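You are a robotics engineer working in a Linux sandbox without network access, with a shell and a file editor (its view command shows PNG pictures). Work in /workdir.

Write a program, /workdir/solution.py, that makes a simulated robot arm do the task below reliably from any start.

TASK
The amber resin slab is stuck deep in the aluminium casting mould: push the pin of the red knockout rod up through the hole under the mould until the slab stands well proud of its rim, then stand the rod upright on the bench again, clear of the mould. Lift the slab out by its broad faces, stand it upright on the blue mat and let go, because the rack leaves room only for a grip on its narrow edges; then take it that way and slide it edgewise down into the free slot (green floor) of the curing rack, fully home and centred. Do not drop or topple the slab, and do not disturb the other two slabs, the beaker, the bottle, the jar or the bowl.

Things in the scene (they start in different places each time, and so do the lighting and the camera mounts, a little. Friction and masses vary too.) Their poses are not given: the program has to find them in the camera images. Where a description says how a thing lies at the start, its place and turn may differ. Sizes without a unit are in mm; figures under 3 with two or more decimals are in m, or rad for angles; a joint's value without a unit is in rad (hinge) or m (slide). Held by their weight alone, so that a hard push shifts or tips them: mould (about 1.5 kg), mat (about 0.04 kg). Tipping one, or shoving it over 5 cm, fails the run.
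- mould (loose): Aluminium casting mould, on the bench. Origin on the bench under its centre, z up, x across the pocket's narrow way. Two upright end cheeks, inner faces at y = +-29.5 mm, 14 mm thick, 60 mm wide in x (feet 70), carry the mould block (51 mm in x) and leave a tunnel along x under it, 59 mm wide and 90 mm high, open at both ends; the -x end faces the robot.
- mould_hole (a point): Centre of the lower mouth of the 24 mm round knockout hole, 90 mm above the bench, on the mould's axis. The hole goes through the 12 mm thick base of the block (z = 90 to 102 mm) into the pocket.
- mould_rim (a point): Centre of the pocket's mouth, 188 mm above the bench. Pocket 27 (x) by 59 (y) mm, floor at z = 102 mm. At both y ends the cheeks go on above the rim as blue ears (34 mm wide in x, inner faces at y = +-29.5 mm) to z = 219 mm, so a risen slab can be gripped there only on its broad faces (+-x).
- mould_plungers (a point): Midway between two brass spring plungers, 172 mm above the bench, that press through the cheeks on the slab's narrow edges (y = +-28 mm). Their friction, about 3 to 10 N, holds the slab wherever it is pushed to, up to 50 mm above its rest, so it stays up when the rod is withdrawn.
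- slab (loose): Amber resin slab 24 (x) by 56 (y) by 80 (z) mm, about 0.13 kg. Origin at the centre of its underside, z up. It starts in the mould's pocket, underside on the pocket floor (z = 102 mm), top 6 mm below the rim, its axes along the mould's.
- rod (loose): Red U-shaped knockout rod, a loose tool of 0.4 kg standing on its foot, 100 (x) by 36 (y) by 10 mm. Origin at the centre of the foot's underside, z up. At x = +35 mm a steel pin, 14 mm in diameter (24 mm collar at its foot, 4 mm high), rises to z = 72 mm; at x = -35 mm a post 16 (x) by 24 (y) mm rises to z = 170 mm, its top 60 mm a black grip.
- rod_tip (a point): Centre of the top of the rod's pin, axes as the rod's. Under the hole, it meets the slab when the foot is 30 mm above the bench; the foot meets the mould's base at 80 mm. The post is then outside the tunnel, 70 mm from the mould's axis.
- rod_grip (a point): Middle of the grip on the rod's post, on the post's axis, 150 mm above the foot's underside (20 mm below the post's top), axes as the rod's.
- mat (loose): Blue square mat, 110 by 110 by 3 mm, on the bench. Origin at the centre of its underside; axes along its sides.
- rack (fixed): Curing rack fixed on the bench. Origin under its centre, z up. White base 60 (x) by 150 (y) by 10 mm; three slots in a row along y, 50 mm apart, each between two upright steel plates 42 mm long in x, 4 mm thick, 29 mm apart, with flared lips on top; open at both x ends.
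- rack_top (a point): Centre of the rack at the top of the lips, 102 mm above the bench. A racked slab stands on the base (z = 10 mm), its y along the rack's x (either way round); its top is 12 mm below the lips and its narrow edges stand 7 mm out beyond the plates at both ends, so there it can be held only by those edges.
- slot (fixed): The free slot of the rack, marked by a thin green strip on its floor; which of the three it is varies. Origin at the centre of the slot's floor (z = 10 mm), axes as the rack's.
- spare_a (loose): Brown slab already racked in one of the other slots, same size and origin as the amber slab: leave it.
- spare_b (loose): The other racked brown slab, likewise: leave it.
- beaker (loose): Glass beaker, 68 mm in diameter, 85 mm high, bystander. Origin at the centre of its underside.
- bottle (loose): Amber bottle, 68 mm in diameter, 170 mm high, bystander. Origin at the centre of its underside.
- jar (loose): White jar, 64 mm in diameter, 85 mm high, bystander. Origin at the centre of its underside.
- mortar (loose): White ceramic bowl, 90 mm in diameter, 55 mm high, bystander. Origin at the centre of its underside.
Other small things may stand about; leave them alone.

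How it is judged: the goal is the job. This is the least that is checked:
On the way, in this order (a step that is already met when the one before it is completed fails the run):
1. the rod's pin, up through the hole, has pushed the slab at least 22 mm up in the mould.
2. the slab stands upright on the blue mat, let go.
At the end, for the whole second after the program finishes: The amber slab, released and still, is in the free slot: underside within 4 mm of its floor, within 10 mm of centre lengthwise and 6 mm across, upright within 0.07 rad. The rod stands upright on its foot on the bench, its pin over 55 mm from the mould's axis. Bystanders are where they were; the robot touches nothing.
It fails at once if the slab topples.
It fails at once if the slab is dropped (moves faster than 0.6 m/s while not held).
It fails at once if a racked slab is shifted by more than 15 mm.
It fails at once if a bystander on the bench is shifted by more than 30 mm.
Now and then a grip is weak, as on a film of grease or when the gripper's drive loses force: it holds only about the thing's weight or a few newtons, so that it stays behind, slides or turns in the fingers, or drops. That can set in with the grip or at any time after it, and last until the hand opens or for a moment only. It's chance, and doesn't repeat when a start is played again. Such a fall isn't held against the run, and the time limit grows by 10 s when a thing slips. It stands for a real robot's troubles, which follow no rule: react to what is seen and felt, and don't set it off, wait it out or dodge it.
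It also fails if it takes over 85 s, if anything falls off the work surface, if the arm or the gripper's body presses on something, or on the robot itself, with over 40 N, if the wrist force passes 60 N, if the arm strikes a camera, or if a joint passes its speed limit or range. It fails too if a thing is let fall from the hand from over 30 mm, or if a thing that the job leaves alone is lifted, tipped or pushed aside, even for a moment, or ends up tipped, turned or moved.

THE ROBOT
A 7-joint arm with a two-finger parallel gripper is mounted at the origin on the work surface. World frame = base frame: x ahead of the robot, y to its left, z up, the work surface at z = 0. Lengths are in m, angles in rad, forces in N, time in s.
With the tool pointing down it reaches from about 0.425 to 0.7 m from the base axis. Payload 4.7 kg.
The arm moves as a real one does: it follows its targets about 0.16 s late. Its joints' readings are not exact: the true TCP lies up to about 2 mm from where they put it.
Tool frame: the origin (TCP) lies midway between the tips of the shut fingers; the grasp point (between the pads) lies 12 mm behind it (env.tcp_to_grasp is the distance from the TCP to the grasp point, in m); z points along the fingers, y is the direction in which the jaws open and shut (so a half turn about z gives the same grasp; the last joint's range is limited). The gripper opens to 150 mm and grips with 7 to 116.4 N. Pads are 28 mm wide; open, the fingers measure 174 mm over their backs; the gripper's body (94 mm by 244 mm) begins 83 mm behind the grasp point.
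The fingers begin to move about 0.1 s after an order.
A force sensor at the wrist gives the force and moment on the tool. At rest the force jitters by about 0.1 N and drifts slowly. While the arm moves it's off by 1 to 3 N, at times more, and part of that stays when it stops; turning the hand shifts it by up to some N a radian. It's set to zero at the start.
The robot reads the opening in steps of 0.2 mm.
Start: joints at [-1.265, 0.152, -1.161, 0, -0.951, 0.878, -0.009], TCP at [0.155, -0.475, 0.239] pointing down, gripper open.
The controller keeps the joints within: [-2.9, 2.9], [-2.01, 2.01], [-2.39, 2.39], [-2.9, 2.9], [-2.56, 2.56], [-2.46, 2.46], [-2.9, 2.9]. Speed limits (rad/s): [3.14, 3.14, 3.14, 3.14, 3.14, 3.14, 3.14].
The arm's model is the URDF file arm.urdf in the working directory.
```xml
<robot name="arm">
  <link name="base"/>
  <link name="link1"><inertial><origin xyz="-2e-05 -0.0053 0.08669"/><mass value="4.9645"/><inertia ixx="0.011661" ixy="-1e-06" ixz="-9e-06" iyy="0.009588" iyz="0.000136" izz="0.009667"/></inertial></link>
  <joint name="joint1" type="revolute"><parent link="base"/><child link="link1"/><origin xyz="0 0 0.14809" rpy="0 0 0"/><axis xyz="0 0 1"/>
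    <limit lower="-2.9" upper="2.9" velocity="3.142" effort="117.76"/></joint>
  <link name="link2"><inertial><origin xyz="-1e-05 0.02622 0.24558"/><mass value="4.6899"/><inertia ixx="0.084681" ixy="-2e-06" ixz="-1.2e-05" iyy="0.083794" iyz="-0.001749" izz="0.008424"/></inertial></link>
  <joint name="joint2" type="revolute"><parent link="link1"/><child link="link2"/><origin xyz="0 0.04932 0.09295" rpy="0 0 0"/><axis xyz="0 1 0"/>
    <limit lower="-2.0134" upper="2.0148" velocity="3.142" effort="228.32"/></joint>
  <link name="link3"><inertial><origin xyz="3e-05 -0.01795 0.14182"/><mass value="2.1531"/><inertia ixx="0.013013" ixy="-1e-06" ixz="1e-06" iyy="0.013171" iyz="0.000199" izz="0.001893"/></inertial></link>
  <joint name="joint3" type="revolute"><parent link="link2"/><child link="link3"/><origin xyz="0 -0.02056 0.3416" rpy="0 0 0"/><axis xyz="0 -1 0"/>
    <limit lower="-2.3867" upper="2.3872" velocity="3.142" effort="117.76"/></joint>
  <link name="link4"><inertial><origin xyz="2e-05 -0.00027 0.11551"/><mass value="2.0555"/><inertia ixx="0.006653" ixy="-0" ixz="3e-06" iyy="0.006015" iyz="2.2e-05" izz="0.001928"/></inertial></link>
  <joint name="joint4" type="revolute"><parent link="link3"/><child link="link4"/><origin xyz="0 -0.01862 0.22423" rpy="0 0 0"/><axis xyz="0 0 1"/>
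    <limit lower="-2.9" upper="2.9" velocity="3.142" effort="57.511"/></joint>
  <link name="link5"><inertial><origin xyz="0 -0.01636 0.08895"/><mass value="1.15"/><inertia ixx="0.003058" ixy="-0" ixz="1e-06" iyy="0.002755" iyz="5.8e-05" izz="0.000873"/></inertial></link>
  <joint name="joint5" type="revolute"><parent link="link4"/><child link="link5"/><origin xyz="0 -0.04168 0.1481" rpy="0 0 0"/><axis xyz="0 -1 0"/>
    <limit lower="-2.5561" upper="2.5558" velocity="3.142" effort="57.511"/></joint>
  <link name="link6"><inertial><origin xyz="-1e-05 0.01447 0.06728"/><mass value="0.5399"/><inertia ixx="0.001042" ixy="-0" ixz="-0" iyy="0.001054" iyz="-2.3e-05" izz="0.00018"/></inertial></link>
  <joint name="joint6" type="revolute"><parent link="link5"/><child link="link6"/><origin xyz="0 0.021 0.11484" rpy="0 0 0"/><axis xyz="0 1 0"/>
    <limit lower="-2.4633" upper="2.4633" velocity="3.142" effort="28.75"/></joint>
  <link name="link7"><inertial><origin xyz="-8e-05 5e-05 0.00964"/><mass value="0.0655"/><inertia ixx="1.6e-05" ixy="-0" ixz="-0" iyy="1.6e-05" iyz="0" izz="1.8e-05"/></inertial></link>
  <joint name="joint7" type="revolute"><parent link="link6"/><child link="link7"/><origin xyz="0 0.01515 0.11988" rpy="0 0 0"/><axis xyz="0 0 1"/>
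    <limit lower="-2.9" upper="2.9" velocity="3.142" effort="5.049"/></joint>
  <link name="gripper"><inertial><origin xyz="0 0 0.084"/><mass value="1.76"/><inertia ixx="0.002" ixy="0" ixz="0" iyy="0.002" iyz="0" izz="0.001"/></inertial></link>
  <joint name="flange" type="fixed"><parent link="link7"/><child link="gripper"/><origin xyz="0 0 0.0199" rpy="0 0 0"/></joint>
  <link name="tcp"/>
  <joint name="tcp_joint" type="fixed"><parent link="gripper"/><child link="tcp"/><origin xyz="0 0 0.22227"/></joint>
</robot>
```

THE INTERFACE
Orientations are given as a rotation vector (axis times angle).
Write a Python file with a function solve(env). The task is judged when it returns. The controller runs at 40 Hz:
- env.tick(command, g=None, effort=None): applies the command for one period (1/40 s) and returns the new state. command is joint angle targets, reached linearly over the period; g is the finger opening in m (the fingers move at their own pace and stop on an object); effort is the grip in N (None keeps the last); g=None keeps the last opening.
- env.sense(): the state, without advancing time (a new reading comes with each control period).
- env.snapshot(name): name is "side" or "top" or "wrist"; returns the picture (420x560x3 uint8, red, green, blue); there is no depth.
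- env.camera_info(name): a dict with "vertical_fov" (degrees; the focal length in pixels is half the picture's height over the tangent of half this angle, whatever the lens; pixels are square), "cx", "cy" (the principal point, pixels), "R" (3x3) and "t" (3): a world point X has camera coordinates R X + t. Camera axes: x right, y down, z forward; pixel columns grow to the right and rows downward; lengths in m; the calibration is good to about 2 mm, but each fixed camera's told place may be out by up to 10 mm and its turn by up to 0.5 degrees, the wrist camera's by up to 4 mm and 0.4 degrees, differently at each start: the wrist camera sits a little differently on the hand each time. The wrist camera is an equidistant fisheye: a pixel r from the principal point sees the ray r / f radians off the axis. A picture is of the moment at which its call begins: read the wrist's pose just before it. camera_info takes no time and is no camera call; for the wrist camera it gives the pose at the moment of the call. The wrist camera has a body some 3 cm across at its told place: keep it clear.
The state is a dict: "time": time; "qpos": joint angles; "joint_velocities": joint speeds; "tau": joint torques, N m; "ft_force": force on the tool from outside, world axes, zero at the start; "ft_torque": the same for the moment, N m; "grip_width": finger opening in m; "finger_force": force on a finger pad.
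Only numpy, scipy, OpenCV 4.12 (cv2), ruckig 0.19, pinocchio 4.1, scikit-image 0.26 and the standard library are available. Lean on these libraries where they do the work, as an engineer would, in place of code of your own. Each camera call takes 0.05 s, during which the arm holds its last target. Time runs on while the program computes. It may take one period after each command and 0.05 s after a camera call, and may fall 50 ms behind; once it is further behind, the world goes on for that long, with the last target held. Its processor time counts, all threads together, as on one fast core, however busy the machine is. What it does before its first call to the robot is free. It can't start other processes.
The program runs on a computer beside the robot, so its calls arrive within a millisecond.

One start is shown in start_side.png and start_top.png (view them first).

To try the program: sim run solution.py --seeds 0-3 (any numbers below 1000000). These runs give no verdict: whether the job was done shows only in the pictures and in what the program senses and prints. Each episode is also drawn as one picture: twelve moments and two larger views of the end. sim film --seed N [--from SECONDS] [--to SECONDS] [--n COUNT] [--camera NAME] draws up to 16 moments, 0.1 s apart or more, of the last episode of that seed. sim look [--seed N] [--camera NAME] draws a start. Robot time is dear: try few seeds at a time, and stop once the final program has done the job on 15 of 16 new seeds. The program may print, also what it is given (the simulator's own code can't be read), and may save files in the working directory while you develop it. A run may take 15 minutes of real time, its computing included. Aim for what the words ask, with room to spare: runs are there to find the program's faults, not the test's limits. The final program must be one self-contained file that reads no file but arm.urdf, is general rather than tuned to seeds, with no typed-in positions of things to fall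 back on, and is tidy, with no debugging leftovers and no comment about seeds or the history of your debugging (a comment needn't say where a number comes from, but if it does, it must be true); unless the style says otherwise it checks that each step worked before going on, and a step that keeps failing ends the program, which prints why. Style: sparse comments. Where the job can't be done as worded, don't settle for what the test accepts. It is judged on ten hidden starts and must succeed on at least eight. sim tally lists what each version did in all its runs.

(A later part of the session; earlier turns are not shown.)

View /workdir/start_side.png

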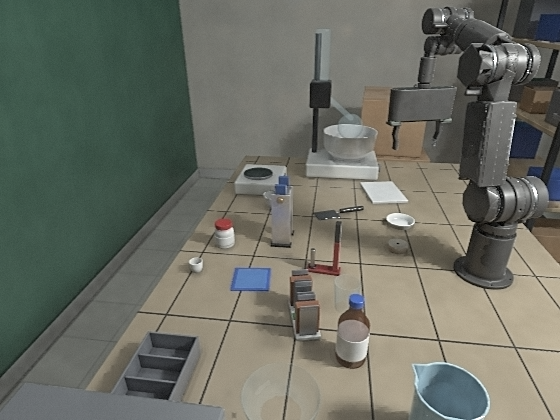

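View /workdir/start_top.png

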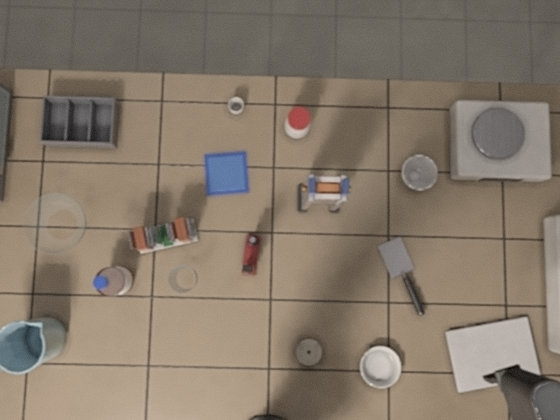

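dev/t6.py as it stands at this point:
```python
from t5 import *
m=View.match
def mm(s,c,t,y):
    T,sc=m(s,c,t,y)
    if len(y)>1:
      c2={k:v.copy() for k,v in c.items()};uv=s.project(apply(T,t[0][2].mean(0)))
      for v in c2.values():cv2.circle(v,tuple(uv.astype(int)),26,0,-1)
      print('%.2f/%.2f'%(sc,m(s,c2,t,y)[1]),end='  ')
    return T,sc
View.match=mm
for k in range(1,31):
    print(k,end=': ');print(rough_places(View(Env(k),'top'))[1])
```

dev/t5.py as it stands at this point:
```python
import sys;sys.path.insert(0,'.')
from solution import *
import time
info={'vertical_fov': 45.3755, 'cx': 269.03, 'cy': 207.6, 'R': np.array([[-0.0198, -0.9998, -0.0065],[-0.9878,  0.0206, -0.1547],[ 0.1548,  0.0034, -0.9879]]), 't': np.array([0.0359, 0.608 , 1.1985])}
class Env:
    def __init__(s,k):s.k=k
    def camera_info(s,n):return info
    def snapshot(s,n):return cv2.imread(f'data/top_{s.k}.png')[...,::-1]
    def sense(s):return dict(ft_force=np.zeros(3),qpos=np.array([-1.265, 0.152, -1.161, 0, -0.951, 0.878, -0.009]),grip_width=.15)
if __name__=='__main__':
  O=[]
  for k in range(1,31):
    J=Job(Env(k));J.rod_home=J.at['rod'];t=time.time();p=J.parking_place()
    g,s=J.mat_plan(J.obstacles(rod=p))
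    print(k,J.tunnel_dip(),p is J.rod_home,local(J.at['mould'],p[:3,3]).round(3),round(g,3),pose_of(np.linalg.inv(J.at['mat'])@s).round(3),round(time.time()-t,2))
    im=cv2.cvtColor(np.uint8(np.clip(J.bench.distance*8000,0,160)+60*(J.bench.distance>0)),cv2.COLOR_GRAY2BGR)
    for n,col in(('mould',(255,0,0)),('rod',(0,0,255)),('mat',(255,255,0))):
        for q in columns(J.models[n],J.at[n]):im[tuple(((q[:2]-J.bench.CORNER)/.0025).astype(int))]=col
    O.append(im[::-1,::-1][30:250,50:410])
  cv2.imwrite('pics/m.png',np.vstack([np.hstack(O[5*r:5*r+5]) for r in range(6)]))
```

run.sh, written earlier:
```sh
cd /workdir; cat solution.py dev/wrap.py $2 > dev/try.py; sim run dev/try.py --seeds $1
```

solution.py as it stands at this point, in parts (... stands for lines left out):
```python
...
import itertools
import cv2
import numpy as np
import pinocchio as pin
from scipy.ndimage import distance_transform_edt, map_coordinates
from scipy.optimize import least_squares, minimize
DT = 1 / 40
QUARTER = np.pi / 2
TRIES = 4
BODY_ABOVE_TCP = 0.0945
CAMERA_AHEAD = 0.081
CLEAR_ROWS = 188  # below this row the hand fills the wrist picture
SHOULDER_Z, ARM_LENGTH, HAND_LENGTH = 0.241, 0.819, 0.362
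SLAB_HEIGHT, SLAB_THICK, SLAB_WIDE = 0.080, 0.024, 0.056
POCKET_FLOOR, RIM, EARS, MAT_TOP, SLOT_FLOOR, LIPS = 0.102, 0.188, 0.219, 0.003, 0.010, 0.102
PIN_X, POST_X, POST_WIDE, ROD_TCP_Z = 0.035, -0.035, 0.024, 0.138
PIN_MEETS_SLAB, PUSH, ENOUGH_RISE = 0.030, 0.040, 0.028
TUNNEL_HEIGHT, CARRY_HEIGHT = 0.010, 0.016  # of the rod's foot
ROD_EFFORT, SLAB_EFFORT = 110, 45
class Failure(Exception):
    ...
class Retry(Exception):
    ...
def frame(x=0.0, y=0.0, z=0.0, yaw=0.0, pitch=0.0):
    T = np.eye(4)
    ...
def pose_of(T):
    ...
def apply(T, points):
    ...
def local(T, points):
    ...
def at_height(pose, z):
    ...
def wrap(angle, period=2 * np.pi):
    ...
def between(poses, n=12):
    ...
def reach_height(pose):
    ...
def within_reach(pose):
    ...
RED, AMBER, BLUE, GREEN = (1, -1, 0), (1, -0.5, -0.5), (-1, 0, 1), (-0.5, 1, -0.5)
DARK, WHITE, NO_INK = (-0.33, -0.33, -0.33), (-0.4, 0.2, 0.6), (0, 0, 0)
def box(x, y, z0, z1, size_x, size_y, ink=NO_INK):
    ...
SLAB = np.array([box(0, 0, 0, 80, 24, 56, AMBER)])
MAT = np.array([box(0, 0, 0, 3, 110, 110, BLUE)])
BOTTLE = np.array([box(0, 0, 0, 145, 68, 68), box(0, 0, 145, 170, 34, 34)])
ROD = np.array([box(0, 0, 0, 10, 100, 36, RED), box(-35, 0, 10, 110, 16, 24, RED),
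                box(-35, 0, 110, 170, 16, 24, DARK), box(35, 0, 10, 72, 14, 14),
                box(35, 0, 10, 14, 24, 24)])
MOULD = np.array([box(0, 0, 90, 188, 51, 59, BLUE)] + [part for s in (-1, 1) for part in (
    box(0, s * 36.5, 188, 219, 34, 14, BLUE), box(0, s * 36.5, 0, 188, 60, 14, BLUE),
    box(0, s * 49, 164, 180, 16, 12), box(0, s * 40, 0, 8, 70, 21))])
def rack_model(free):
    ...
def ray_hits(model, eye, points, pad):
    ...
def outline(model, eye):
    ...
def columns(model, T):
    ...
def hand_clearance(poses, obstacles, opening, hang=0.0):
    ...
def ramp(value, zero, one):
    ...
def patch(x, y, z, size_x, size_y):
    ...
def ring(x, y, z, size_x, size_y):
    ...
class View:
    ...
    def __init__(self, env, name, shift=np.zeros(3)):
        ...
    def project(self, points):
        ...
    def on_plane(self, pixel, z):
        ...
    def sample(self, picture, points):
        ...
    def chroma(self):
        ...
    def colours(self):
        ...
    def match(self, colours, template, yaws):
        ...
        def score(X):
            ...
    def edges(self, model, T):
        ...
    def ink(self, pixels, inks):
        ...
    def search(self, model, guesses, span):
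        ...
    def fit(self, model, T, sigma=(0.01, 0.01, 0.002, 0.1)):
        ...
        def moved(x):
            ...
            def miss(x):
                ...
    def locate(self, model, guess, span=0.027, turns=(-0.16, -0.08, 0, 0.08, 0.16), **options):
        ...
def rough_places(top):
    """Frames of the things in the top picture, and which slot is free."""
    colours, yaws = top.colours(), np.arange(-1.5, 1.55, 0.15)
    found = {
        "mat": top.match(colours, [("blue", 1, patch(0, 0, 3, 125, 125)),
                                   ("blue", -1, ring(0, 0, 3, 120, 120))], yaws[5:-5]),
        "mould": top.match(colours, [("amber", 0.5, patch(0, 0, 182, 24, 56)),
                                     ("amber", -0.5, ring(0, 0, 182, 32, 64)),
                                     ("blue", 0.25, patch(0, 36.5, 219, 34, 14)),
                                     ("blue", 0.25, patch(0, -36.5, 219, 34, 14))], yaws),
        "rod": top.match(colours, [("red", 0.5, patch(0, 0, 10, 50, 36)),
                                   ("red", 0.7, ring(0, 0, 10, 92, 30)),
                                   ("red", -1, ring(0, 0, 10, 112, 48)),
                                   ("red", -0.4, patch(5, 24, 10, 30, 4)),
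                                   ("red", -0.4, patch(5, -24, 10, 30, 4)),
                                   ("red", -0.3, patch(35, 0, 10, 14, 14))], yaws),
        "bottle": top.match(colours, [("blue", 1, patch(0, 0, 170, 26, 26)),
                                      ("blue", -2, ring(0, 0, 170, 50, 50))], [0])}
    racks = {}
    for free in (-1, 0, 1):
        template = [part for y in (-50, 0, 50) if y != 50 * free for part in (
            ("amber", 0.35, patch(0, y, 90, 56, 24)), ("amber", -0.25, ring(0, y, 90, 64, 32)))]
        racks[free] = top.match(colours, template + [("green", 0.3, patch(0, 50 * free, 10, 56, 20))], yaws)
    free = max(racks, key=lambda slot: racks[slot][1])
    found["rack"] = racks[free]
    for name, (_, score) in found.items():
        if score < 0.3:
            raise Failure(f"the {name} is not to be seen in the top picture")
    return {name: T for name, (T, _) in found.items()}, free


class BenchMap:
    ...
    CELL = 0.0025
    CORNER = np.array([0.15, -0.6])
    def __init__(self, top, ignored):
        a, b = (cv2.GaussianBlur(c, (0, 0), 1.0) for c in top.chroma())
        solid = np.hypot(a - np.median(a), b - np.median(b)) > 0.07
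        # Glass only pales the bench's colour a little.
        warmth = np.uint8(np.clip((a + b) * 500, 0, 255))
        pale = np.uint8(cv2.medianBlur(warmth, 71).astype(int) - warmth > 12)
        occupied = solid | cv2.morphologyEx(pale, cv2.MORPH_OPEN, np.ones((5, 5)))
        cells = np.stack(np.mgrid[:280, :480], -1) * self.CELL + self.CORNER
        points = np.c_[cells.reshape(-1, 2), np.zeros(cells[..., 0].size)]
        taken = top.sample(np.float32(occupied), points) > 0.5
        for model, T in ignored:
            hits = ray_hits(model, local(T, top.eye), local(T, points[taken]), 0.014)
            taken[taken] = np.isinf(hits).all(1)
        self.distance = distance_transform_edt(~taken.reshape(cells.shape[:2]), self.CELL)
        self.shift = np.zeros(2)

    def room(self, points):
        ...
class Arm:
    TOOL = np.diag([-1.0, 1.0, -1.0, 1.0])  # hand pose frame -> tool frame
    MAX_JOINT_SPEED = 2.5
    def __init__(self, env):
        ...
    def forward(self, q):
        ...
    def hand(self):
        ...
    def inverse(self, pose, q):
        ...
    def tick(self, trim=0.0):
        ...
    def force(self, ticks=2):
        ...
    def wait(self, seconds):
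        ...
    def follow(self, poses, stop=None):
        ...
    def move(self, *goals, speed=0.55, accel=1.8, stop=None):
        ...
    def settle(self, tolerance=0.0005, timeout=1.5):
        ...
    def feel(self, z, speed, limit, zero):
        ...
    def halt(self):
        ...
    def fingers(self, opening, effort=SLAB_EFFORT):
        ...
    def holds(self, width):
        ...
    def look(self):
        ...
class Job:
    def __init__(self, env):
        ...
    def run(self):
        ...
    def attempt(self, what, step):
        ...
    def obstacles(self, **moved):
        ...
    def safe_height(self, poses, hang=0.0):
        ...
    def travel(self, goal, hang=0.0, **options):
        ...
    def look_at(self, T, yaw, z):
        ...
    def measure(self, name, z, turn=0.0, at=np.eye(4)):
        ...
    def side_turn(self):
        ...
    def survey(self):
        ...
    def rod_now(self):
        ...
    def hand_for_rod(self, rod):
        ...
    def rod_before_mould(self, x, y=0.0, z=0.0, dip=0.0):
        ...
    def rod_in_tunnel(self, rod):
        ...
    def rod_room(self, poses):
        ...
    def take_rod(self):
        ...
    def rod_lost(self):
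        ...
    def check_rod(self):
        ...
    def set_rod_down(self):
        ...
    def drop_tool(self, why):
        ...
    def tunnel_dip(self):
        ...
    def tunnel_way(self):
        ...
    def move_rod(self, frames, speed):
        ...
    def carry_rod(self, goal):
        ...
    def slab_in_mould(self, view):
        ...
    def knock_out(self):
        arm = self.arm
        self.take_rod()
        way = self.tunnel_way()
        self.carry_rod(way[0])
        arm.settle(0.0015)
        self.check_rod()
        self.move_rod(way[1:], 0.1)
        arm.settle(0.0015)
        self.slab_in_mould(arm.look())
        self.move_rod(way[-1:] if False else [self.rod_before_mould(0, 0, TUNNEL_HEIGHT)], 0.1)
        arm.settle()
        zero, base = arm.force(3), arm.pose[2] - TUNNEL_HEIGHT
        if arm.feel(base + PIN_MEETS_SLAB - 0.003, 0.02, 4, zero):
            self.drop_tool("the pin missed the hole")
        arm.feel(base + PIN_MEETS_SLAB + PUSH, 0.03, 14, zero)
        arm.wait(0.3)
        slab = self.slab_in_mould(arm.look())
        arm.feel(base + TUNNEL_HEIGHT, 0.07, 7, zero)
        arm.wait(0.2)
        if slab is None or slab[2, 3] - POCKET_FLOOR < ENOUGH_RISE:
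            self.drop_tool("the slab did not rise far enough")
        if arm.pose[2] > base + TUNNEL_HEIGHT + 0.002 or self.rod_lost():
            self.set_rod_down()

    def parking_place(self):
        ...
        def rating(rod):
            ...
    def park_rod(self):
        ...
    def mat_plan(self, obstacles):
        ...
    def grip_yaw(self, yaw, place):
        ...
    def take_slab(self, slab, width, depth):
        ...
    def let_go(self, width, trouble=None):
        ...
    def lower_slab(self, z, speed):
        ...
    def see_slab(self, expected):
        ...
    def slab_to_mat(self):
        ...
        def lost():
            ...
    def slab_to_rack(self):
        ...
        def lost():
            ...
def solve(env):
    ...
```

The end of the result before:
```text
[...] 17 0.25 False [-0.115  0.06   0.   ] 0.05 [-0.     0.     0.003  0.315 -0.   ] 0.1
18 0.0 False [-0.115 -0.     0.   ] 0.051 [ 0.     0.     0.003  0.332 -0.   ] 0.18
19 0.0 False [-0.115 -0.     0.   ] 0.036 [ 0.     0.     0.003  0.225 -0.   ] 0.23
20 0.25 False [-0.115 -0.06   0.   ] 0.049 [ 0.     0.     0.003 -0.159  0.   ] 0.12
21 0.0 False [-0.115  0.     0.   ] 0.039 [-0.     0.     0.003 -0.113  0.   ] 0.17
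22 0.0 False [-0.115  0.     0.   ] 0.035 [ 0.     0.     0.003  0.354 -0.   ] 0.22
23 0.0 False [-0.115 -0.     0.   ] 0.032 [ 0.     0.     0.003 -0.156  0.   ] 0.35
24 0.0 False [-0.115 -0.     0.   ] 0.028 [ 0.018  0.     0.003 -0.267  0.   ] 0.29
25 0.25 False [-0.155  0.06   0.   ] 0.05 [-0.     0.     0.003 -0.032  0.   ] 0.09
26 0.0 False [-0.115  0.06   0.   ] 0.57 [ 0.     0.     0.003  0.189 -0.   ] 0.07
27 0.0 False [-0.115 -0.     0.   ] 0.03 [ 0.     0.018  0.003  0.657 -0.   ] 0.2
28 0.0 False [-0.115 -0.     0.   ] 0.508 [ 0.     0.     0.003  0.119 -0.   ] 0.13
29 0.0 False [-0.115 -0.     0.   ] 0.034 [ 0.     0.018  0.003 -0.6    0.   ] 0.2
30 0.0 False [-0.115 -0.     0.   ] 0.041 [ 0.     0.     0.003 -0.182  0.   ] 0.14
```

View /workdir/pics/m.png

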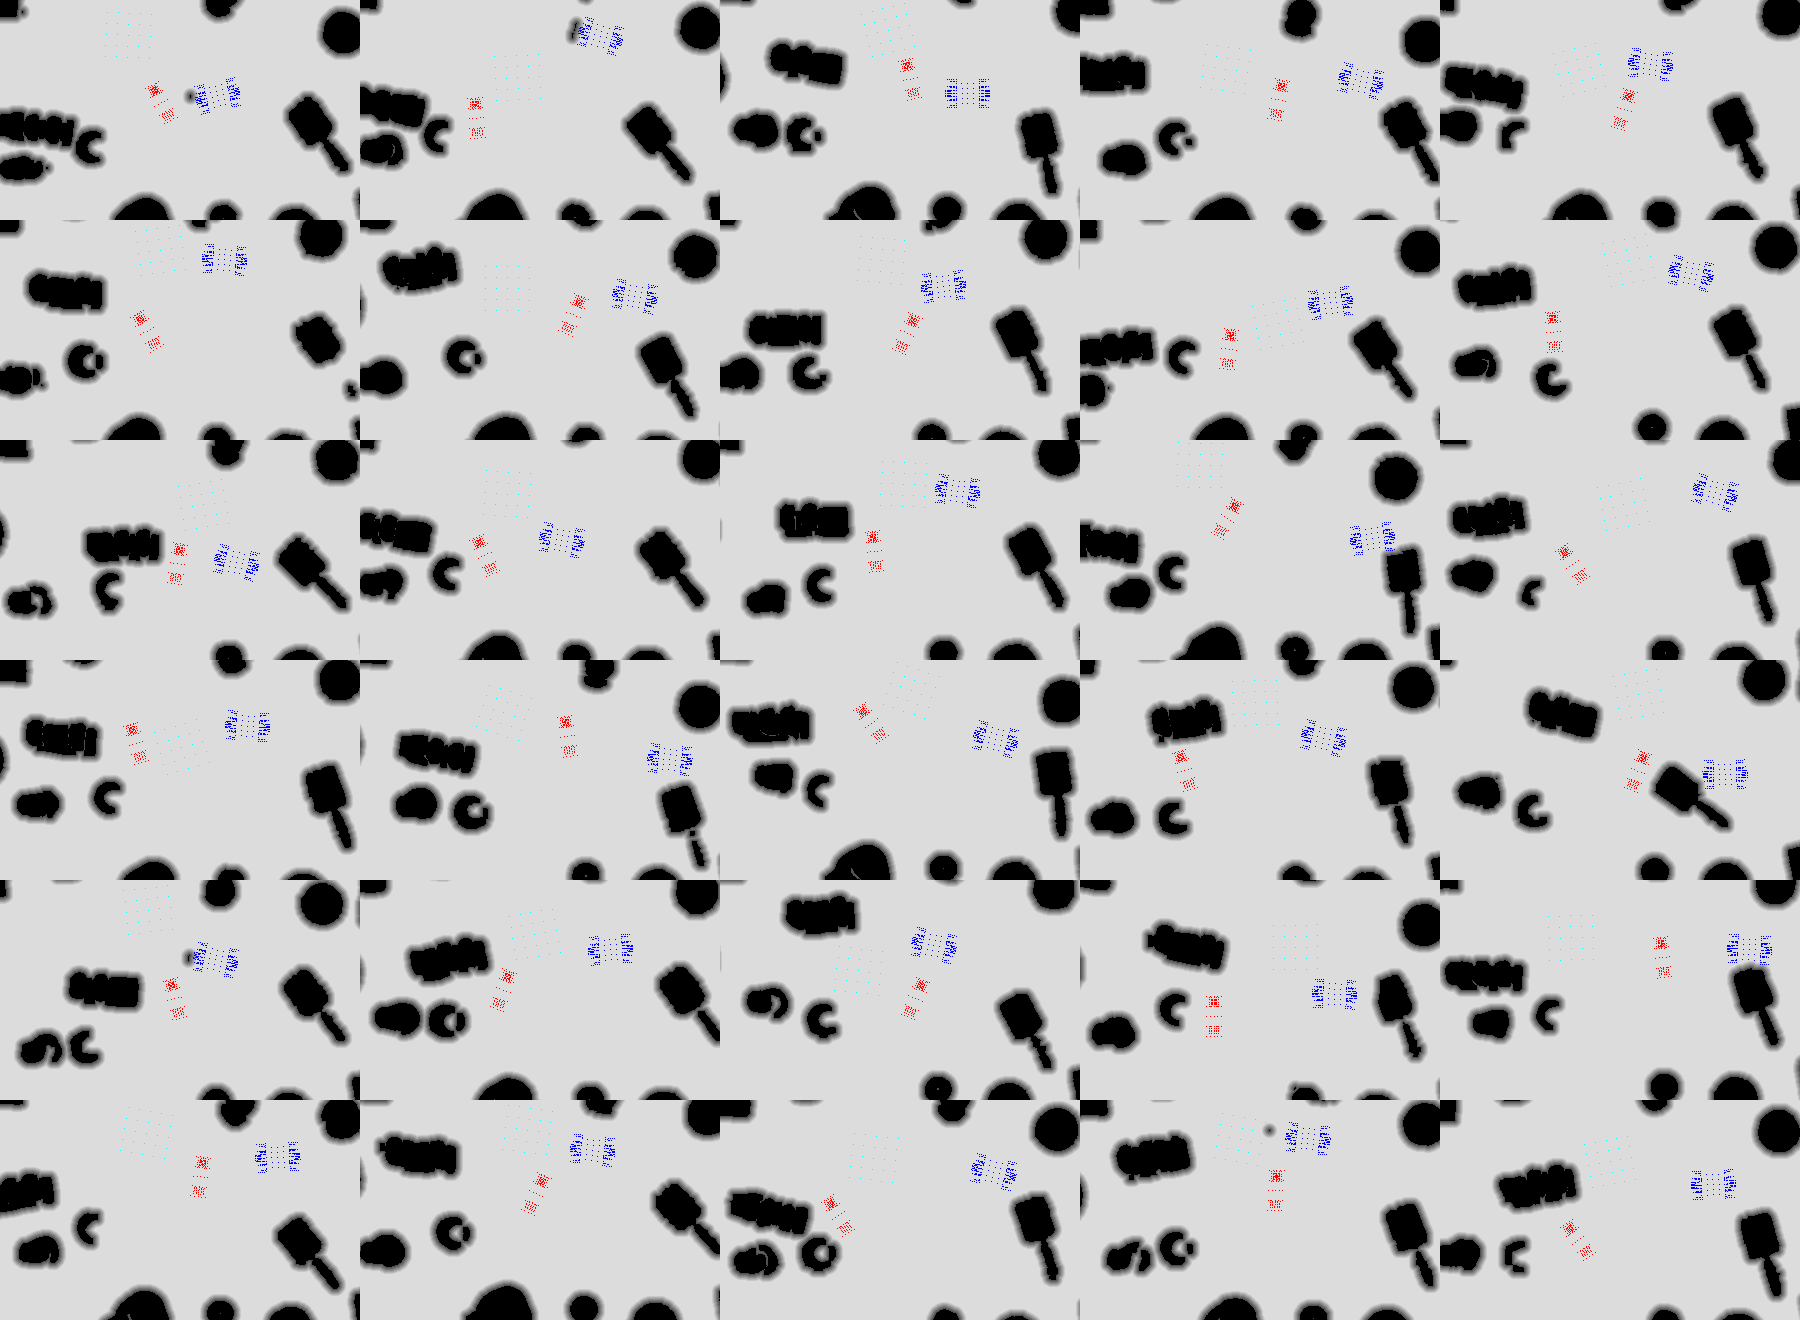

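```bash
cd /workdir; python - <<'E'
s=open('solution.py').read()
a=s.index('    found = {\n        "mat"');b=s.index('    for name, (_, score) in found')
s=s[:a]+'''    racks = {}
    for free in (-1, 0, 1):
        template = [part for y in (-50, 0, 50) if y != 50 * free for part in (
            ("amber", 0.35, patch(0, y, 90, 56, 24)), ("amber", -0.25, ring(0, y, 90, 64, 32)))]
        # The plates mirror the green floor, so it shows at any height in the slot.
        template += [("green", 0.15, patch(0, 50 * free, z, 50, 20)) for z in (10, 45, 80)]
        racks[free] = top.match(colours, template, yaws)
    free = max(racks, key=lambda slot: racks[slot][1])
    rack_outline = top.project(apply(racks[free][0], ring(0, 0, 90, 80, 160)))
    cv2.fillConvexPoly(colours["amber"], cv2.convexHull(np.int32(rack_outline)), 0)
'''+s[a:s.index('    racks = {}')].replace('found = {\n','found = {\n        "rack": racks[free],\n')+s[b:]
a=s.index('        solid = np.hypot');b=s.index('        cells = np.stack')
s=s[:a]+'''        grey = np.uint8(top.smooth.mean(2))
        dark = np.uint8(grey < 0.6 * cv2.medianBlur(grey, 31))
        occupied = cv2.morphologyEx(dark, cv2.MORPH_OPEN, np.ones((4, 4)))
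        occupied |= np.hypot(a - np.median(a), b - np.median(b)) > 0.07
        # Glass only pales the bench's colour a little, and only in part.
        warmth = np.uint8(np.clip((a + b) * 500, 0, 255))
        pale = (cv2.medianBlur(warmth, 71).astype(int) - warmth > 11) & (
            cv2.dilate(occupied, np.ones((7, 7))) == 0)
        pale = cv2.morphologyEx(np.uint8(pale), cv2.MORPH_OPEN, np.ones((4, 4)))
        for contour in cv2.findContours(pale, cv2.RETR_EXTERNAL, cv2.CHAIN_APPROX_SIMPLE)[0]:
            centre, radius = cv2.minEnclosingCircle(contour)
            if 7 < radius < 22 and cv2.contourArea(contour) > 70:
                cv2.circle(occupied, np.int32(centre), int(radius) + 3, 1, -1)
'''+s[b:]
s=s.replace("way[-1:] if False else [self.rod_before_mould(0, 0, TUNNEL_HEIGHT)]","self.tunnel_way()[-1:]")
open('solution.py','w').write(s)
E
python dev/t6.py; python dev/t5.py >/dev/null
```

View /workdir/pics/m.png

```bash
cd /workdir; sh dev/run.sh 3; cat data/r0.txt
```

```text
1: 0.56/0.32  0.46/0.32  0.75/0.32  1.00/0.13  0.77/0.15  0.74/0.19  1
2: 0.88/0.32  0.32/0.31  0.59/0.32  0.99/0.25  0.76/0.15  0.87/0.19  -1
3: 1.00/0.32  0.32/0.30  0.61/0.32  1.00/0.13  0.71/0.29  0.87/0.19  -1
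4: 0.49/0.31  0.78/0.31  0.31/0.31  0.99/0.13  0.62/0.09  0.91/0.18  0
5: 0.59/0.33  0.53/0.33  0.79/0.33  0.99/0.15  0.89/0.11  0.82/0.36  1
6: 0.59/0.31  0.89/0.31  0.31/0.31  0.99/0.12  0.61/0.34  0.53/0.20  0
7: 0.64/0.32  0.91/0.32  0.32/0.28  0.98/0.15  0.74/0.12  0.88/0.33  0
8: 0.70/0.44  0.99/0.44  0.36/0.43  1.00/0.13  0.64/0.30  0.92/0.20  0
9: 0.61/0.33  0.56/0.33  0.84/0.33  0.99/0.12  0.78/0.10  0.78/0.21  1
10: 0.62/0.29  0.91/0.29  0.29/0.30  0.99/0.13  0.70/0.10  0.62/0.18  0
11: 0.60/0.33  0.71/0.33  1.01/0.33  1.00/0.13  0.77/0.10  0.72/0.40  1
12: 0.93/0.33  0.33/0.31  0.62/0.33  0.99/0.15  0.83/0.09  0.90/0.39  -1
13: 1.01/0.29  0.31/0.29  0.60/0.29  0.99/0.13  0.72/0.11  0.74/0.34  -1
14: 0.60/0.31  0.49/0.31  0.77/0.31  0.97/0.25  0.81/0.28  0.77/0.15  1
15: 0.45/0.31  0.74/0.31  0.31/0.30  1.00/0.12  0.69/0.11  0.78/0.17  0
16: 0.60/0.33  0.89/0.33  0.33/0.31  0.99/0.13  0.85/0.29  0.75/0.17  0
17: 0.59/0.27  0.61/0.27  0.89/0.27  0.99/0.13  0.58/0.11  0.68/0.17  1
18: 0.58/0.27  0.60/0.27  0.87/0.27  0.99/0.16  0.65/0.30  0.68/0.19  1
19: 0.68/0.32  0.97/0.32  0.32/0.30  0.99/0.12  0.77/0.18  0.54/0.17  0
20: 1.04/0.24  0.31/0.24  0.61/0.24  0.98/0.28  0.51/0.12  0.93/0.19  -1
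21: 1.01/0.31  0.31/0.30  0.58/0.31  0.99/0.13  0.79/0.13  0.65/0.17  -1
22: 0.59/0.32  0.68/0.32  0.96/0.32  0.94/0.22  0.76/0.09  0.96/0.34  1
23: 0.68/0.32  0.95/0.32  0.32/0.29  1.00/0.15  0.80/0.10  0.86/0.19  0
24: 0.69/0.30  0.97/0.30  0.30/0.30  1.00/0.15  0.63/0.14  0.79/0.37  0
25: 0.56/0.23  0.40/0.23  0.68/0.23  0.98/0.11  0.61/0.09  0.71/0.19  1
26: 0.61/0.30  0.53/0.30  0.82/0.30  1.00/0.14  0.73/0.31  0.57/0.17  1
27: 0.62/0.33  0.92/0.33  0.33/0.32  0.99/0.15  0.77/0.29  0.96/0.42  0
28: 0.63/0.28  0.50/0.28  0.80/0.28  1.00/0.14  0.62/0.17  0.71/0.17  1
29: 1.00/0.33  0.33/0.30  0.60/0.33  0.99/0.13  0.79/0.12  0.93/0.34  -1
30: 0.59/0.29  0.55/0.29  0.83/0.29  0.99/0.14  0.77/0.11  0.86/0.17  1
```

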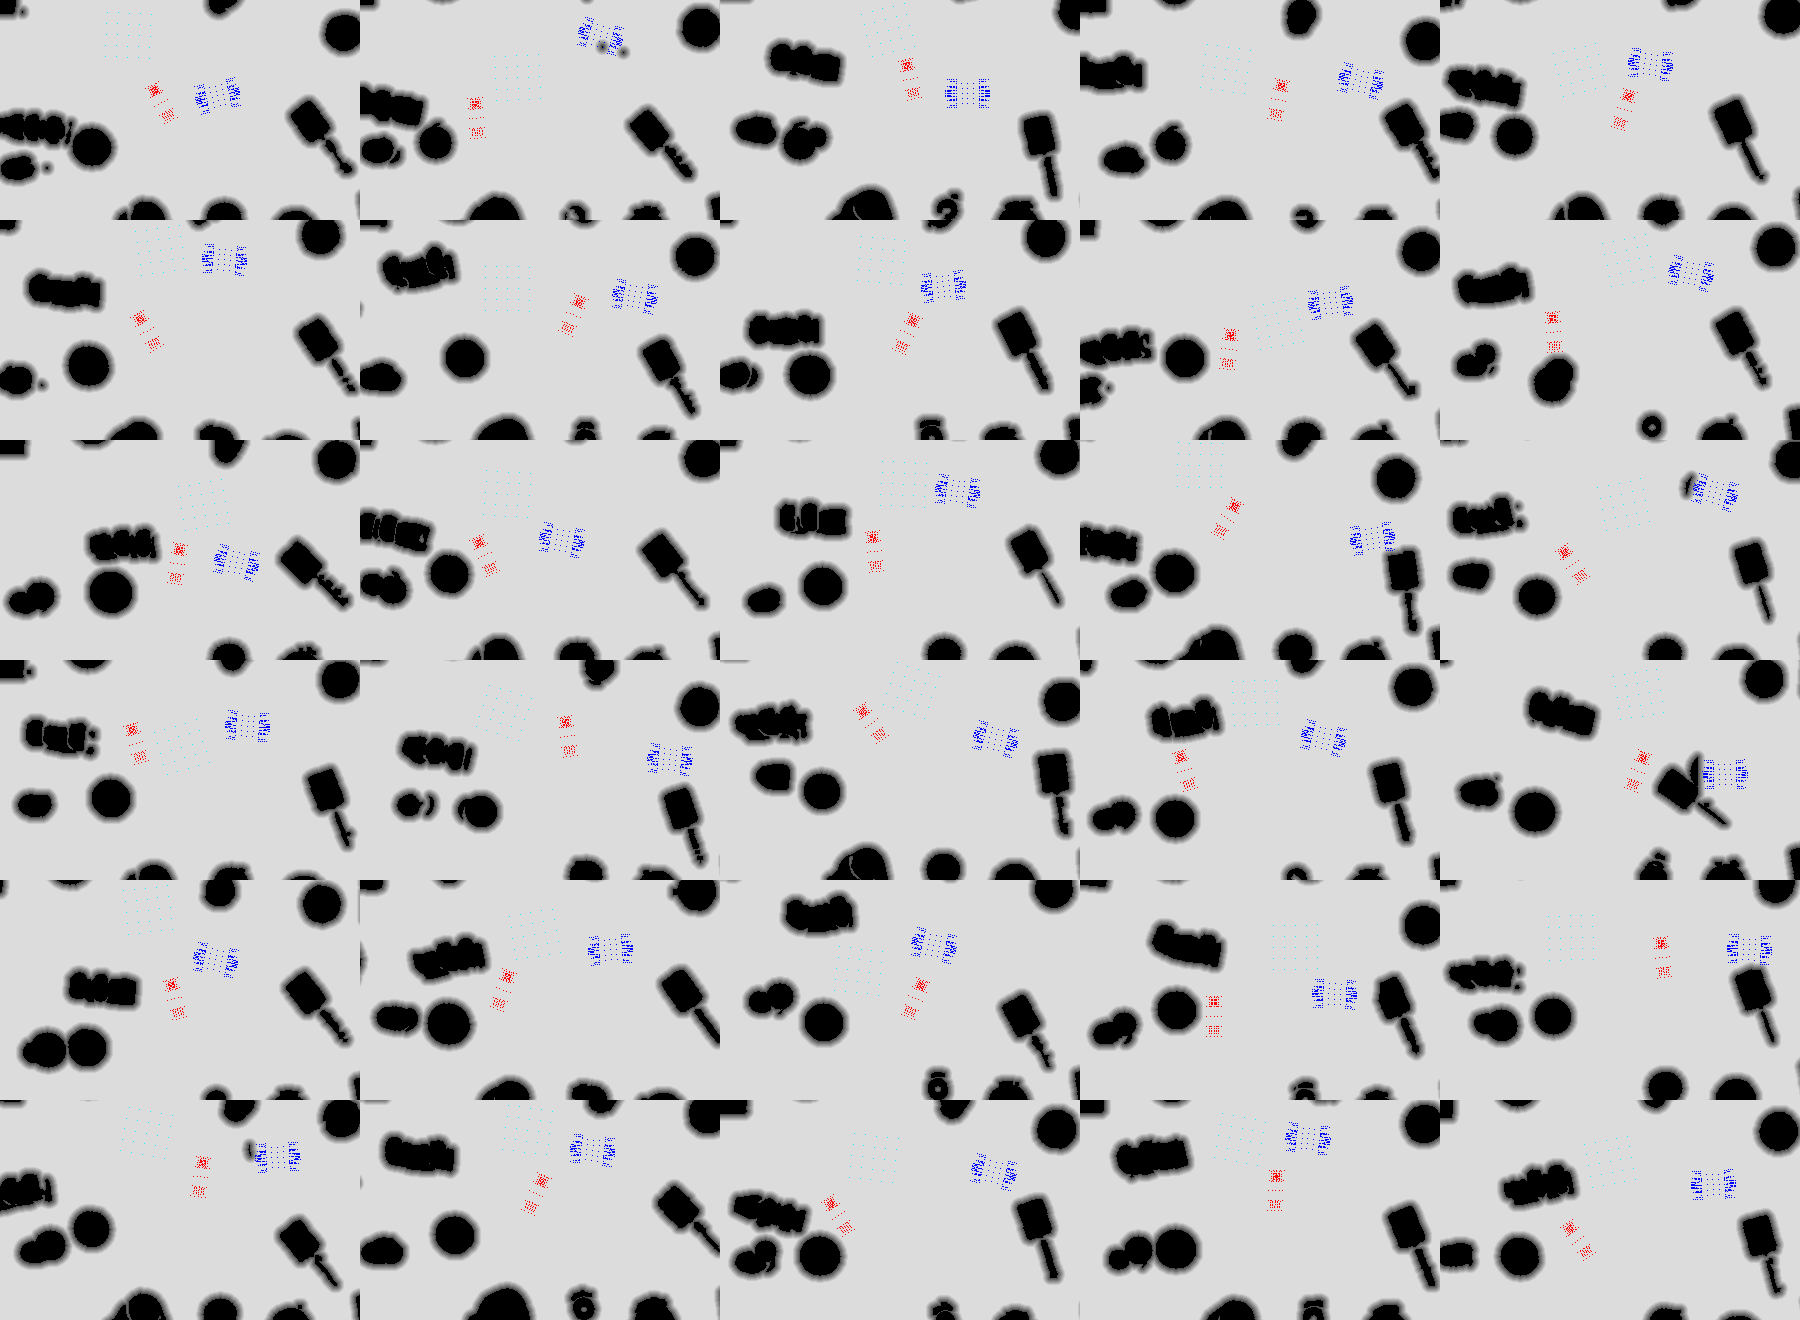

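```text
seed 3: ran (46.0 s, 0.95 s of it while the program computed)
  peaks (forces smoothed over 0.04 s; joint_speed as a share of its limit): {'wrist_N': 59.35, 'joint_speed': 0.78}
  printed:
    31.7 s, trying to stand the slab on the mat: the fingers missed the slab
    35.8 s, trying to stand the slab on the mat: the fingers missed the slab
    40.2 s, trying to stand the slab on the mat: the fingers missed the slab
    44.7 s, trying to stand the slab on the mat: the fingers missed the slab
    stopped: could not stand the slab on the mat in 4 tries
    log 0
seed 3 drawn, picture: /workdir/pics/film_4_3.png
1 run
 0.28 +2.02 move    -> False F [-2.9 -2.6 -2.7]..[4.6 4.4 2.8] end [ 1.4 -0.  -0.6] w 70.0 ff 0 z 248.9 err [-4.5  1.5 -1.1]
 2.31 +0.20 settle  ->  F [ 0.3 -1.  -0.7]..[1.1 0.5 0.3] end [ 0.3 -0.6 -0.6] w 70.0 ff 0 z 249.8 err [-1.   1.7 -0.2]
 2.56 +0.07 fit  -> [ 535.4 -135.9    0.2    2.9   -0. ] 0.858 
 2.62 +1.33 move  -> False F [-3.2 -2.1 -1.6]..[0.9 2.4 0.7] end [-2.6 -1.3 -0.2] w 70.0 ff 0 z 252.6 err [ 1.2 -4.1  2.6]
 3.95 +0.92 settle  ->  F [-2.6 -1.3 -1. ]..[-1.3  2.3  0.3] end [-2.   0.6 -0.5] w 70.0 ff 0 z 250.0 err [-1.2 -3.6  0. ]
 4.92 +0.06 fit  -> [ 535.9 -137.    -0.2    2.9   -0. ] 0.876 
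 4.98 +0.90 move  -> False F [-6.1 -8.4 -2.3]..[0.3 7.  3.1] end [-2.   3.6 -0.5] w 70.0 ff 0 z 246.9 err [-6.7 -3.4 -3.1]
 5.88 +0.30 settle  ->  F [-2.6 -0.2 -1. ]..[-1.4  3.2  0.2] end [-2.1  0.8 -0.1] w 70.0 ff 0 z 249.7 err [-0.6  2.3 -0.3]
 6.23 +0.00 fit  -> [678.5  71.7  -0.1  16.2  -0. ] 1.000 
 6.23 +0.90 move  -> False F [-3.8 -1.9 -3.3]..[0.8 8.  1.9] end [-1.9  3.6 -3.3] w 70.0 ff 0 z 204.5 err [ 9.3 -9.9  4.5]
 7.13 +0.33 settle  ->  F [-3.7  0.  -1.6]..[-1.6  3.2 -0.3] end [-2.1  0.3 -0.6] w 70.0 ff 0 z 200.6 err [0.9 0.4 0.6]
 7.58 +0.00 fit  -> [580.9 263.    0.4  -5.5   0. ] 0.791 
 0.28 +7.30 survey  ->  
 7.58 +0.90 move  -> False F [ -5.  -14.7  -1.5]..[-0.2  4.   1.6] end [-2.  -2.8  0.2] w 60.0 ff 0 z 210.6 err [2.2 7.2 0.6]
 8.48 +0.28 settle  ->  F [-2.8 -3.  -0.9]..[-1.7  3.9  0.3] end [-2.5  0.8 -0.5] w 60.0 ff 0 z 210.5 err [-0.7 -0.9  0.5]
 8.81 +0.00 fit  -> [557.1  10.1  -2.6  17.9  -0. ] 0.932 
 8.81 +0.43 move    -> False F [-5.4 -1.2 -1.7]..[-1.3  1.1  2.1] end [-1.8  0.7 -1.7] w 60.0 ff 0 z 188.4 err [-14.9  -5.    3.4]
 9.23 +0.45 move  -> False F [-2.9 -1.4 -2.4]..[2.4 0.4 4.3] end [-2.4 -0.7 -0.8] w 60.0 ff 0 z 151.4 err [ 2.1  1.1 13.4]
 9.68 +0.60 settle  ->  F [-2.9 -0.9 -1.6]..[-2.   0.4  0. ] end [-2.4 -0.7 -0.2] w 60.0 ff 0 z 138.3 err [0.2 0.3 0.3]
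10.28 +0.40 fingers   ->  F [-2.7 -0.6 -1.1]..[-2.3 -0.1  1. ] end [-2.5 -0.4 -0.4] w 23.4 ff 110 z 138.0 err [0.1 0.3 0. ]
10.68 +0.33 move  -> False F [-2.4 -0.5 -5.3]..[-0.9 -0.1 -0.4] end [-1.6 -0.1 -5.3] w 23.4 ff 110 z 138.7 err [-1.9  0.3 -9.3]
 7.58 +3.72 take_rod  ->  
11.31 +0.00 tunnel_dip  -> 0.000 
11.38 +2.03 move     -> False F [-4.8 -6.3 -6.9]..[ 4.   5.5 -1.3] end [-1.3  1.9 -4.5] w 23.4 ff 110 z 151.2 err [-0.6 -0.   3.2]
11.31 +2.10 carry_rod [ 451.3 -140.5   10.     2.9   -0. ] ->  
13.41 +1.20 settle 0.002 ->  F [-3.6 -2.  -5.5]..[-0.9  2.7 -3.3] end [-2.3 -0.2 -4.3] w 23.4 ff 110 z 148.1 err [-0.4 -1.3  0.1]
14.66 +0.00 fit  -> [ 450.6 -142.9   10.     2.4   -0. ] 0.949 
14.61 +0.05 check_rod  ->  
14.66 +0.95 move  -> False F [-4.  -0.6 -6.4]..[-0.7  0.9 -2.7] end [-1.4  0.5 -4.3] w 23.4 ff 110 z 147.8 err [-2.3 -0.1 -0.3]
15.61 +0.20 settle 0.002 ->  F [-1.5 -0.  -4.4]..[-0.9  0.3 -3.8] end [-1.5  0.  -4.2] w 23.4 ff 110 z 148.0 err [-0.4  0.  -0.1]
15.86 +0.00 fit  -> [ 536.4 -136.8    0.5    2.8   -0. ] 0.882 
15.91 +0.00 fit  -> [ 535.5 -135.   114.3    2.5   -0. ] 0.830 
15.86 +0.05 slab_in_mould  -> [ 535.5 -135.   113.8    2.5   -0. ] 
15.91 +0.00 tunnel_dip  -> 0.000 
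15.91 +0.15 move  -> False F [-2.  -0.3 -4.3]..[-1.6  0.  -4. ] end [-2.  -0.1 -4.3] w 23.4 ff 110 z 148.1 err [-0.3  0.4  0. ]
16.06 +0.20 settle  ->  F [-2.  -0.3 -4.7]..[-1.7  0.1 -3.9] end [-1.9 -0.1 -3.9] w 23.4 ff 110 z 148.1 err [0.  0.3 0. ]
16.26 +0.85 feel 0.165 0.020   -> False F [-2.8 -0.6 -5. ]..[-1.5  0.9 -3.9] end [-1.6  0.2 -4. ] w 23.4 ff 110 z 160.6 err [-0.   0.3 -4.5]
17.11 +1.45 feel 0.208 0.030   -> False F [-2.6 -0.7 -8.9]..[-1.2  1.  -4.3] end [-1.6  0.6 -8. ] w 23.4 ff 110 z 203.7 err [-0.  -0.1 -4.4]
18.91 +0.00 fit  -> [ 536.1 -136.5   -0.     2.9   -0. ] 0.830 
18.97 +0.00 fit  -> [ 536.9 -136.7  146.     2.6   -0. ] 1.000 
18.91 +0.06 slab_in_mould  -> [ 536.9 -136.7  146.     2.6   -0. ] 
18.97 +0.88 feel 0.148 0.070   -> False F [-3.6 -1.3 -7.4]..[-0.7  0.8 -2.3] end [-1.1 -0.5 -4.1] w 23.4 ff 110 z 159.7 err [ 0.2 -0.2 11.6]
 7.58 +12.46 knock_out  ->  
20.04 +0.00 parking_place  -> [ 421.3 -142.3    0.     2.9   -0. ] 
20.04 +0.00 tunnel_dip  -> 0.000 
20.04 +0.80 move  -> False F [-5.9 -1.1 -5.8]..[-0.3  0.8 -3.3] end [-2.  -0.5 -3.6] w 23.4 ff 110 z 148.5 err [2.8 0.1 0.4]
20.92 +0.83 move    -> False F [-6.4 -0.4 -6.3]..[ 0.7  1.4 -1.8] end [-1.2 -0.3 -3.6] w 23.4 ff 110 z 152.2 err [ 0.9 -0.6  4.1]
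20.04 +1.70 carry_rod [ 421.3 -142.3   10.     2.9   -0. ] ->  
21.74 +0.25 settle 0.003 ->  F [-3.1 -0.3 -5. ]..[-1.1  0.5 -4.1] end [-1.9  0.5 -5. ] w 23.4 ff 110 z 148.1 err [-1.8  0.1 -0. ]
22.14 +0.00 move  -> False 
22.14 +0.18 feel 0.142 0.040   -> False F [-2.2 -0.3 -4.5]..[-1.8  0.5 -3.4] end [-2.2  0.5 -4.1] w 23.4 ff 110 z 146.5 err [-0.4 -0.5  4.5]
22.32 +0.65 feel 0.134 0.012   -> True F [-4.1 -0.4 -4.5]..[-1.3  1.   5. ] end [-3.1  0.   5. ] w 23.4 ff 110 z 137.7 err [ 0.2 -0.8 -0. ]
23.12 +0.52 fingers 0.060 ->  F [-2.4 -1.7 -1.1]..[-1.2  0.7  4.6] end [-1.7  0.3 -0.5] w 60.0 ff 0 z 136.8 err [ 0.3 -0.3 -1. ]
23.64 +0.43 move  -> False F [-2.2 -0.5 -3.2]..[-0.1  2.3  1.4] end [-0.8  1.   1. ] w 60.0 ff 0 z 174.5 err [  0.6  -0.3 -15.5]
24.07 +0.43 move  -> False F [-3.2 -1.6 -2.9]..[1.4 2.1 1.6] end [-2.9  0.4  1.6] w 60.0 ff 0 z 209.3 err [17.4  1.9 -0.7]
24.49 +0.30 settle  ->  F [-7.  -2.4 -0.6]..[-0.   2.6  2.7] end [-2.6 -0.5 -0.6] w 60.0 ff 0 z 211.0 err [0.6 0.5 1. ]
24.84 +0.00 fit  -> [ 421.8 -142.3   -3.6    3.3   -0. ] 0.909 
20.04 +4.80 park_rod  ->  
24.84 +1.68 move    -> False F [-3.3 -1.8 -3.7]..[3.5 4.8 1.7] end [ 0.2 -0.3 -0.4] w 50.1 ff 0 z 248.7 err [-2.7  0.5 -1.3]
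26.52 +0.25 settle  ->  F [ 0.2 -0.8 -0.5]..[ 1.  -0.1  0.1] end [ 0.4 -0.8 -0.5] w 50.1 ff 0 z 249.8 err [ 0.   1.6 -0.2]
26.82 +0.00 fit  -> [ 536.2 -136.4   -0.7    2.9   -0. ] 0.835 
26.87 +0.00 fit  -> [ 539.6 -139.2   76.5    2.7   -0. ] 0.835 
26.82 +0.05 slab_in_mould  -> [ 539.6 -139.2   77.2    2.7   -0. ] 
26.87 +0.85 move    -> False F [ -3.6 -16.7  -2.1]..[5.1 7.9 1.8] end [ 0.8  0.  -0. ] w 48.0 ff 0 z 190.1 err [ 1.1 -2.9 17.9]
27.72 +1.70 settle 0.003 ->  F [-6.4 -1.6 19.4]..[ 1.3  1.3 58.9] end [-6.2  1.2 58.7] w 48.0 ff 30 z 188.9 err [ 1.1 -2.9 16.6]
29.42 +0.30 move  -> False F [-6.7 -1.3  0.3]..[ 0.7  1.4 58.8] end [ 0.7 -0.   0.3] w 48.0 ff 0 z 189.6 err [ 1.  -2.8 -6.4]
29.72 +0.53 settle  ->  F [ 0.1 -1.2 -2.2]..[1.5 0.1 0.8] end [ 0.4 -0.4 -0.1] w 48.0 ff 0 z 195.8 err [-0.2 -0.3 -0.2]
30.24 +0.52 fingers   ->  F [ 0.2 -0.7 -0.7]..[ 0.8 -0.3 -0.4] end [ 0.4 -0.7 -0.5] w 0.4 ff 0 z 195.9 err [-0.2 -0.  -0.1]
30.77 +0.57 fingers 0.048 ->  F [ 0.3 -1.1 -0.5]..[ 0.6 -0.3 -0.2] end [ 0.5 -0.5 -0.4] w 48.0 ff 0 z 195.9 err [-0.1  0.4 -0.1]
31.34 +0.38 move  -> False F [ 0.  -1.3 -2.8]..[1.4 0.5 2. ] end [ 1.4 -1.3  2. ] w 48.0 ff 0 z 225.2 err [  1.6  -0.1 -10.8]
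26.87 +4.85 take_slab [ 539.6 -139.2   77.2    2.7   -0. ] 0.024 -0.039 ->  
24.84 +6.88 slab_to_mat  ->  
31.72 +0.53 move  -> False F [-1.  -4.4 -3.3]..[1.6 1.3 1.8] end [ 0.1  1.3 -1.1] w 50.1 ff 0 z 249.1 err [ 6.9 -9.7 -0.9]
32.24 +0.32 settle  ->  F [-0.4 -1.7 -0.7]..[ 2.5 10.2  1.1] end [ 0.4 -0.8 -0.5] w 50.1 ff 0 z 250.2 err [0.6 2.7 0.2]
32.62 +0.00 fit  -> [ 536.2 -136.4   -0.8    2.9   -0. ] 0.878 
32.67 +0.00 fit  -> [ 533.1 -136.4  154.4    2.8   -0. ] 0.605 
32.62 +0.05 slab_in_mould  -> [ 533.1 -136.4  155.1    2.8   -0. ] 
32.67 +0.52 move    -> False F [-1.3 -1.3 -1.6]..[0.9 3.3 0.3] end [-1.3 -0.9 -1.6] w 48.0 ff 0 z 248.4 err [-4.8 10.4 -1.7]
33.19 +0.33 settle 0.003 ->  F [-1.1 -6.1 -0.9]..[1.5 4.3 1. ] end [ 0.3 -1.2  0. ] w 48.0 ff 0 z 249.8 err [-1.4 -2.6 -0.3]
33.52 +0.55 move  -> False F [-0.2 -1.6 -2. ]..[1.2 1.2 3.4] end [ 1.2 -0.6 -1.8] w 48.0 ff 0 z 211.7 err [ 0.5 -0.2  4.5]
34.07 +0.30 settle  ->  F [ 0.5 -0.7 -2.1]..[ 0.9 -0.2 -0.2] end [ 0.5 -0.3 -0.3] w 48.0 ff 0 z 207.4 err [ 0.4 -0.2  0.2]
34.37 +0.52 fingers   ->  F [ 0.3 -0.4 -0.5]..[ 0.7 -0.  -0. ] end [ 0.6 -0.  -0.2] w 0.4 ff 0 z 207.2 err [ 0.  -0.1  0.1]
34.89 +0.58 fingers 0.048 ->  F [ 0.2 -0.5 -0.7]..[ 0.7  0.1 -0. ] end [ 0.5 -0.2 -0.1] w 48.0 ff 0 z 207.2 err [0.1 0.4 0. ]
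35.47 +0.38 move  -> False F [ 0.1 -1.2 -4.5]..[1.7 0.3 2.5] end [ 0.3 -0.9  1. ] w 48.0 ff 0 z 235.3 err [ -0.2   0.4 -11.8]
32.67 +3.18 take_slab [ 533.1 -136.4  155.1    2.8   -0. ] 0.024 0.028 ->  
31.72 +4.13 slab_to_mat  ->  
35.84 +0.62 move      -> False F [-0.7 -2.9 -2.6]..[2.3 1.5 2.1] end [-0.6 -1.   0.4] w 50.1 ff 0 z 251.1 err [ 3.9 -8.   1.1]
36.47 +0.47 settle  ->  F [-0.5 -1.3 -0.7]..[1.1 7.5 0.9] end [ 0.8 -0.7 -0.2] w 50.1 ff 0 z 250.1 err [0.4 0.5 0.1]
36.99 +0.00 fit  -> [ 536.2 -136.3   -0.3    2.9   -0. ] 0.855 
37.05 +0.00 fit  -> [ 532.9 -136.5  154.6    2.8   -0. ] 0.618 
36.99 +0.06 slab_in_mould  -> [ 532.9 -136.5  154.8    2.8   -0. ] 
37.05 +0.62 move    -> False F [  0.1 -10.3  -1.5]..[2.4 5.5 1.8] end [ 0.3 -2.8  0. ] w 48.0 ff 0 z 248.7 err [-5.1 -4.3 -1.1]
37.67 +0.23 settle 0.003 ->  F [-0.2 -3.2 -0.8]..[1.9 4.4 0.4] end [ 0.6  0.  -0.3] w 48.0 ff 0 z 249.5 err [-1.7 -1.9 -0.3]
37.90 +0.55 move  -> False F [-0.8 -1.1 -2. ]..[1.3 0.7 3.8] end [-0.4  0.1 -1.8] w 48.0 ff 0 z 211.3 err [ 0.4 -0.4  4.5]
38.45 +0.30 settle  ->  F [ 0.2 -0.9 -1.6]..[ 0.8 -0.1 -0.1] end [ 0.5 -0.2 -0.4] w 48.0 ff 0 z 207.1 err [ 0.4 -0.2  0.2]
38.75 +0.52 fingers   ->  F [ 0.2 -0.5 -0.3]..[ 0.6 -0.1  0.1] end [ 0.4 -0.1 -0.1] w 0.4 ff 0 z 206.9 err [ 0.  -0.1  0.1]
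39.27 +0.58 fingers 0.048 ->  F [ 0.1 -0.7 -0.2]..[ 0.7 -0.1  0.2] end [ 0.1 -0.4  0. ] w 48.0 ff 0 z 206.9 err [0.1 0.3 0. ]
39.85 +0.38 move  -> False F [-1.  -2.  -5.6]..[1.4 0.5 2.3] end [0.3 0.5 1.5] w 48.0 ff 0 z 235.0 err [ -0.2   0.4 -11.8]
37.05 +3.18 take_slab [ 532.9 -136.5  154.8    2.8   -0. ] 0.024 0.028 ->  
35.84 +4.38 slab_to_mat  ->  
40.23 +0.62 move      -> False F [-2.2 -4.1 -2.1]..[1.2 5.6 1.7] end [0.3 3.3 1.4] w 50.1 ff 0 z 251.1 err [ 3.9 -7.7  1.1]
40.85 +0.27 settle  ->  F [-0.2 -1.4 -0.4]..[ 1.9 11.3  2. ] end [-0.  -0.4  0. ] w 50.1 ff 0 z 250.3 err [1.5 3.9 0.3]
41.17 +0.00 fit  -> [ 536.2 -136.4   -0.5    2.9   -0. ] 0.867 
41.23 +0.00 fit  -> [ 533.2 -136.4  154.5    2.7   -0. ] 0.605 
41.17 +0.05 slab_in_mould  -> [ 533.2 -136.4  155.     2.7   -0. ] 
41.23 +0.62 move    -> False F [-1.7 -9.5 -2. ]..[1.8 2.6 0.8] end [-0.  -3.  -0.2] w 48.0 ff 0 z 248.8 err [-5.2 -4.9 -1.2]
41.85 +0.30 settle 0.003 ->  F [-0.4 -3.8 -0.5]..[1.8 5.6 0.8] end [ 0.5 -1.1 -0.5] w 48.0 ff 0 z 249.8 err [-1.5 -2.6 -0.2]
42.15 +0.55 move  -> False F [-1.3 -1.6 -1.4]..[1.5 0.8 3.5] end [-0.2 -1.  -1.4] w 48.0 ff 0 z 211.5 err [ 0.4 -0.1  4.6]
42.70 +0.52 settle  ->  F [ 0.1 -1.3 -1.5]..[ 0.8 -0.3 -0.1] end [ 0.5 -0.5 -0.1] w 48.0 ff 0 z 207.1 err [0.2 0.4 0.2]
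43.23 +0.52 fingers   ->  F [ 0.1 -0.7 -0.4]..[ 0.5 -0.2  0.1] end [ 0.3 -0.4 -0.3] w 0.4 ff 0 z 207.0 err [0.1 0.4 0. ]
43.75 +0.58 fingers 0.048 ->  F [ 0.1 -0.6 -0.3]..[ 0.3 -0.3 -0. ] end [ 0.2 -0.3 -0.1] w 48.0 ff 0 z 207.0 err [0.1 0.4 0. ]
44.33 +0.38 move  -> False F [-0.6 -1.3 -4.8]..[1.7 0.2 1.8] end [ 0.9 -1.3  1.1] w 48.0 ff 0 z 235.1 err [ -0.1   0.4 -11.8]
41.23 +3.48 take_slab [ 533.2 -136.4  155.     2.7   -0. ] 0.024 0.028 ->  
40.23 +4.48 slab_to_mat  ->
```

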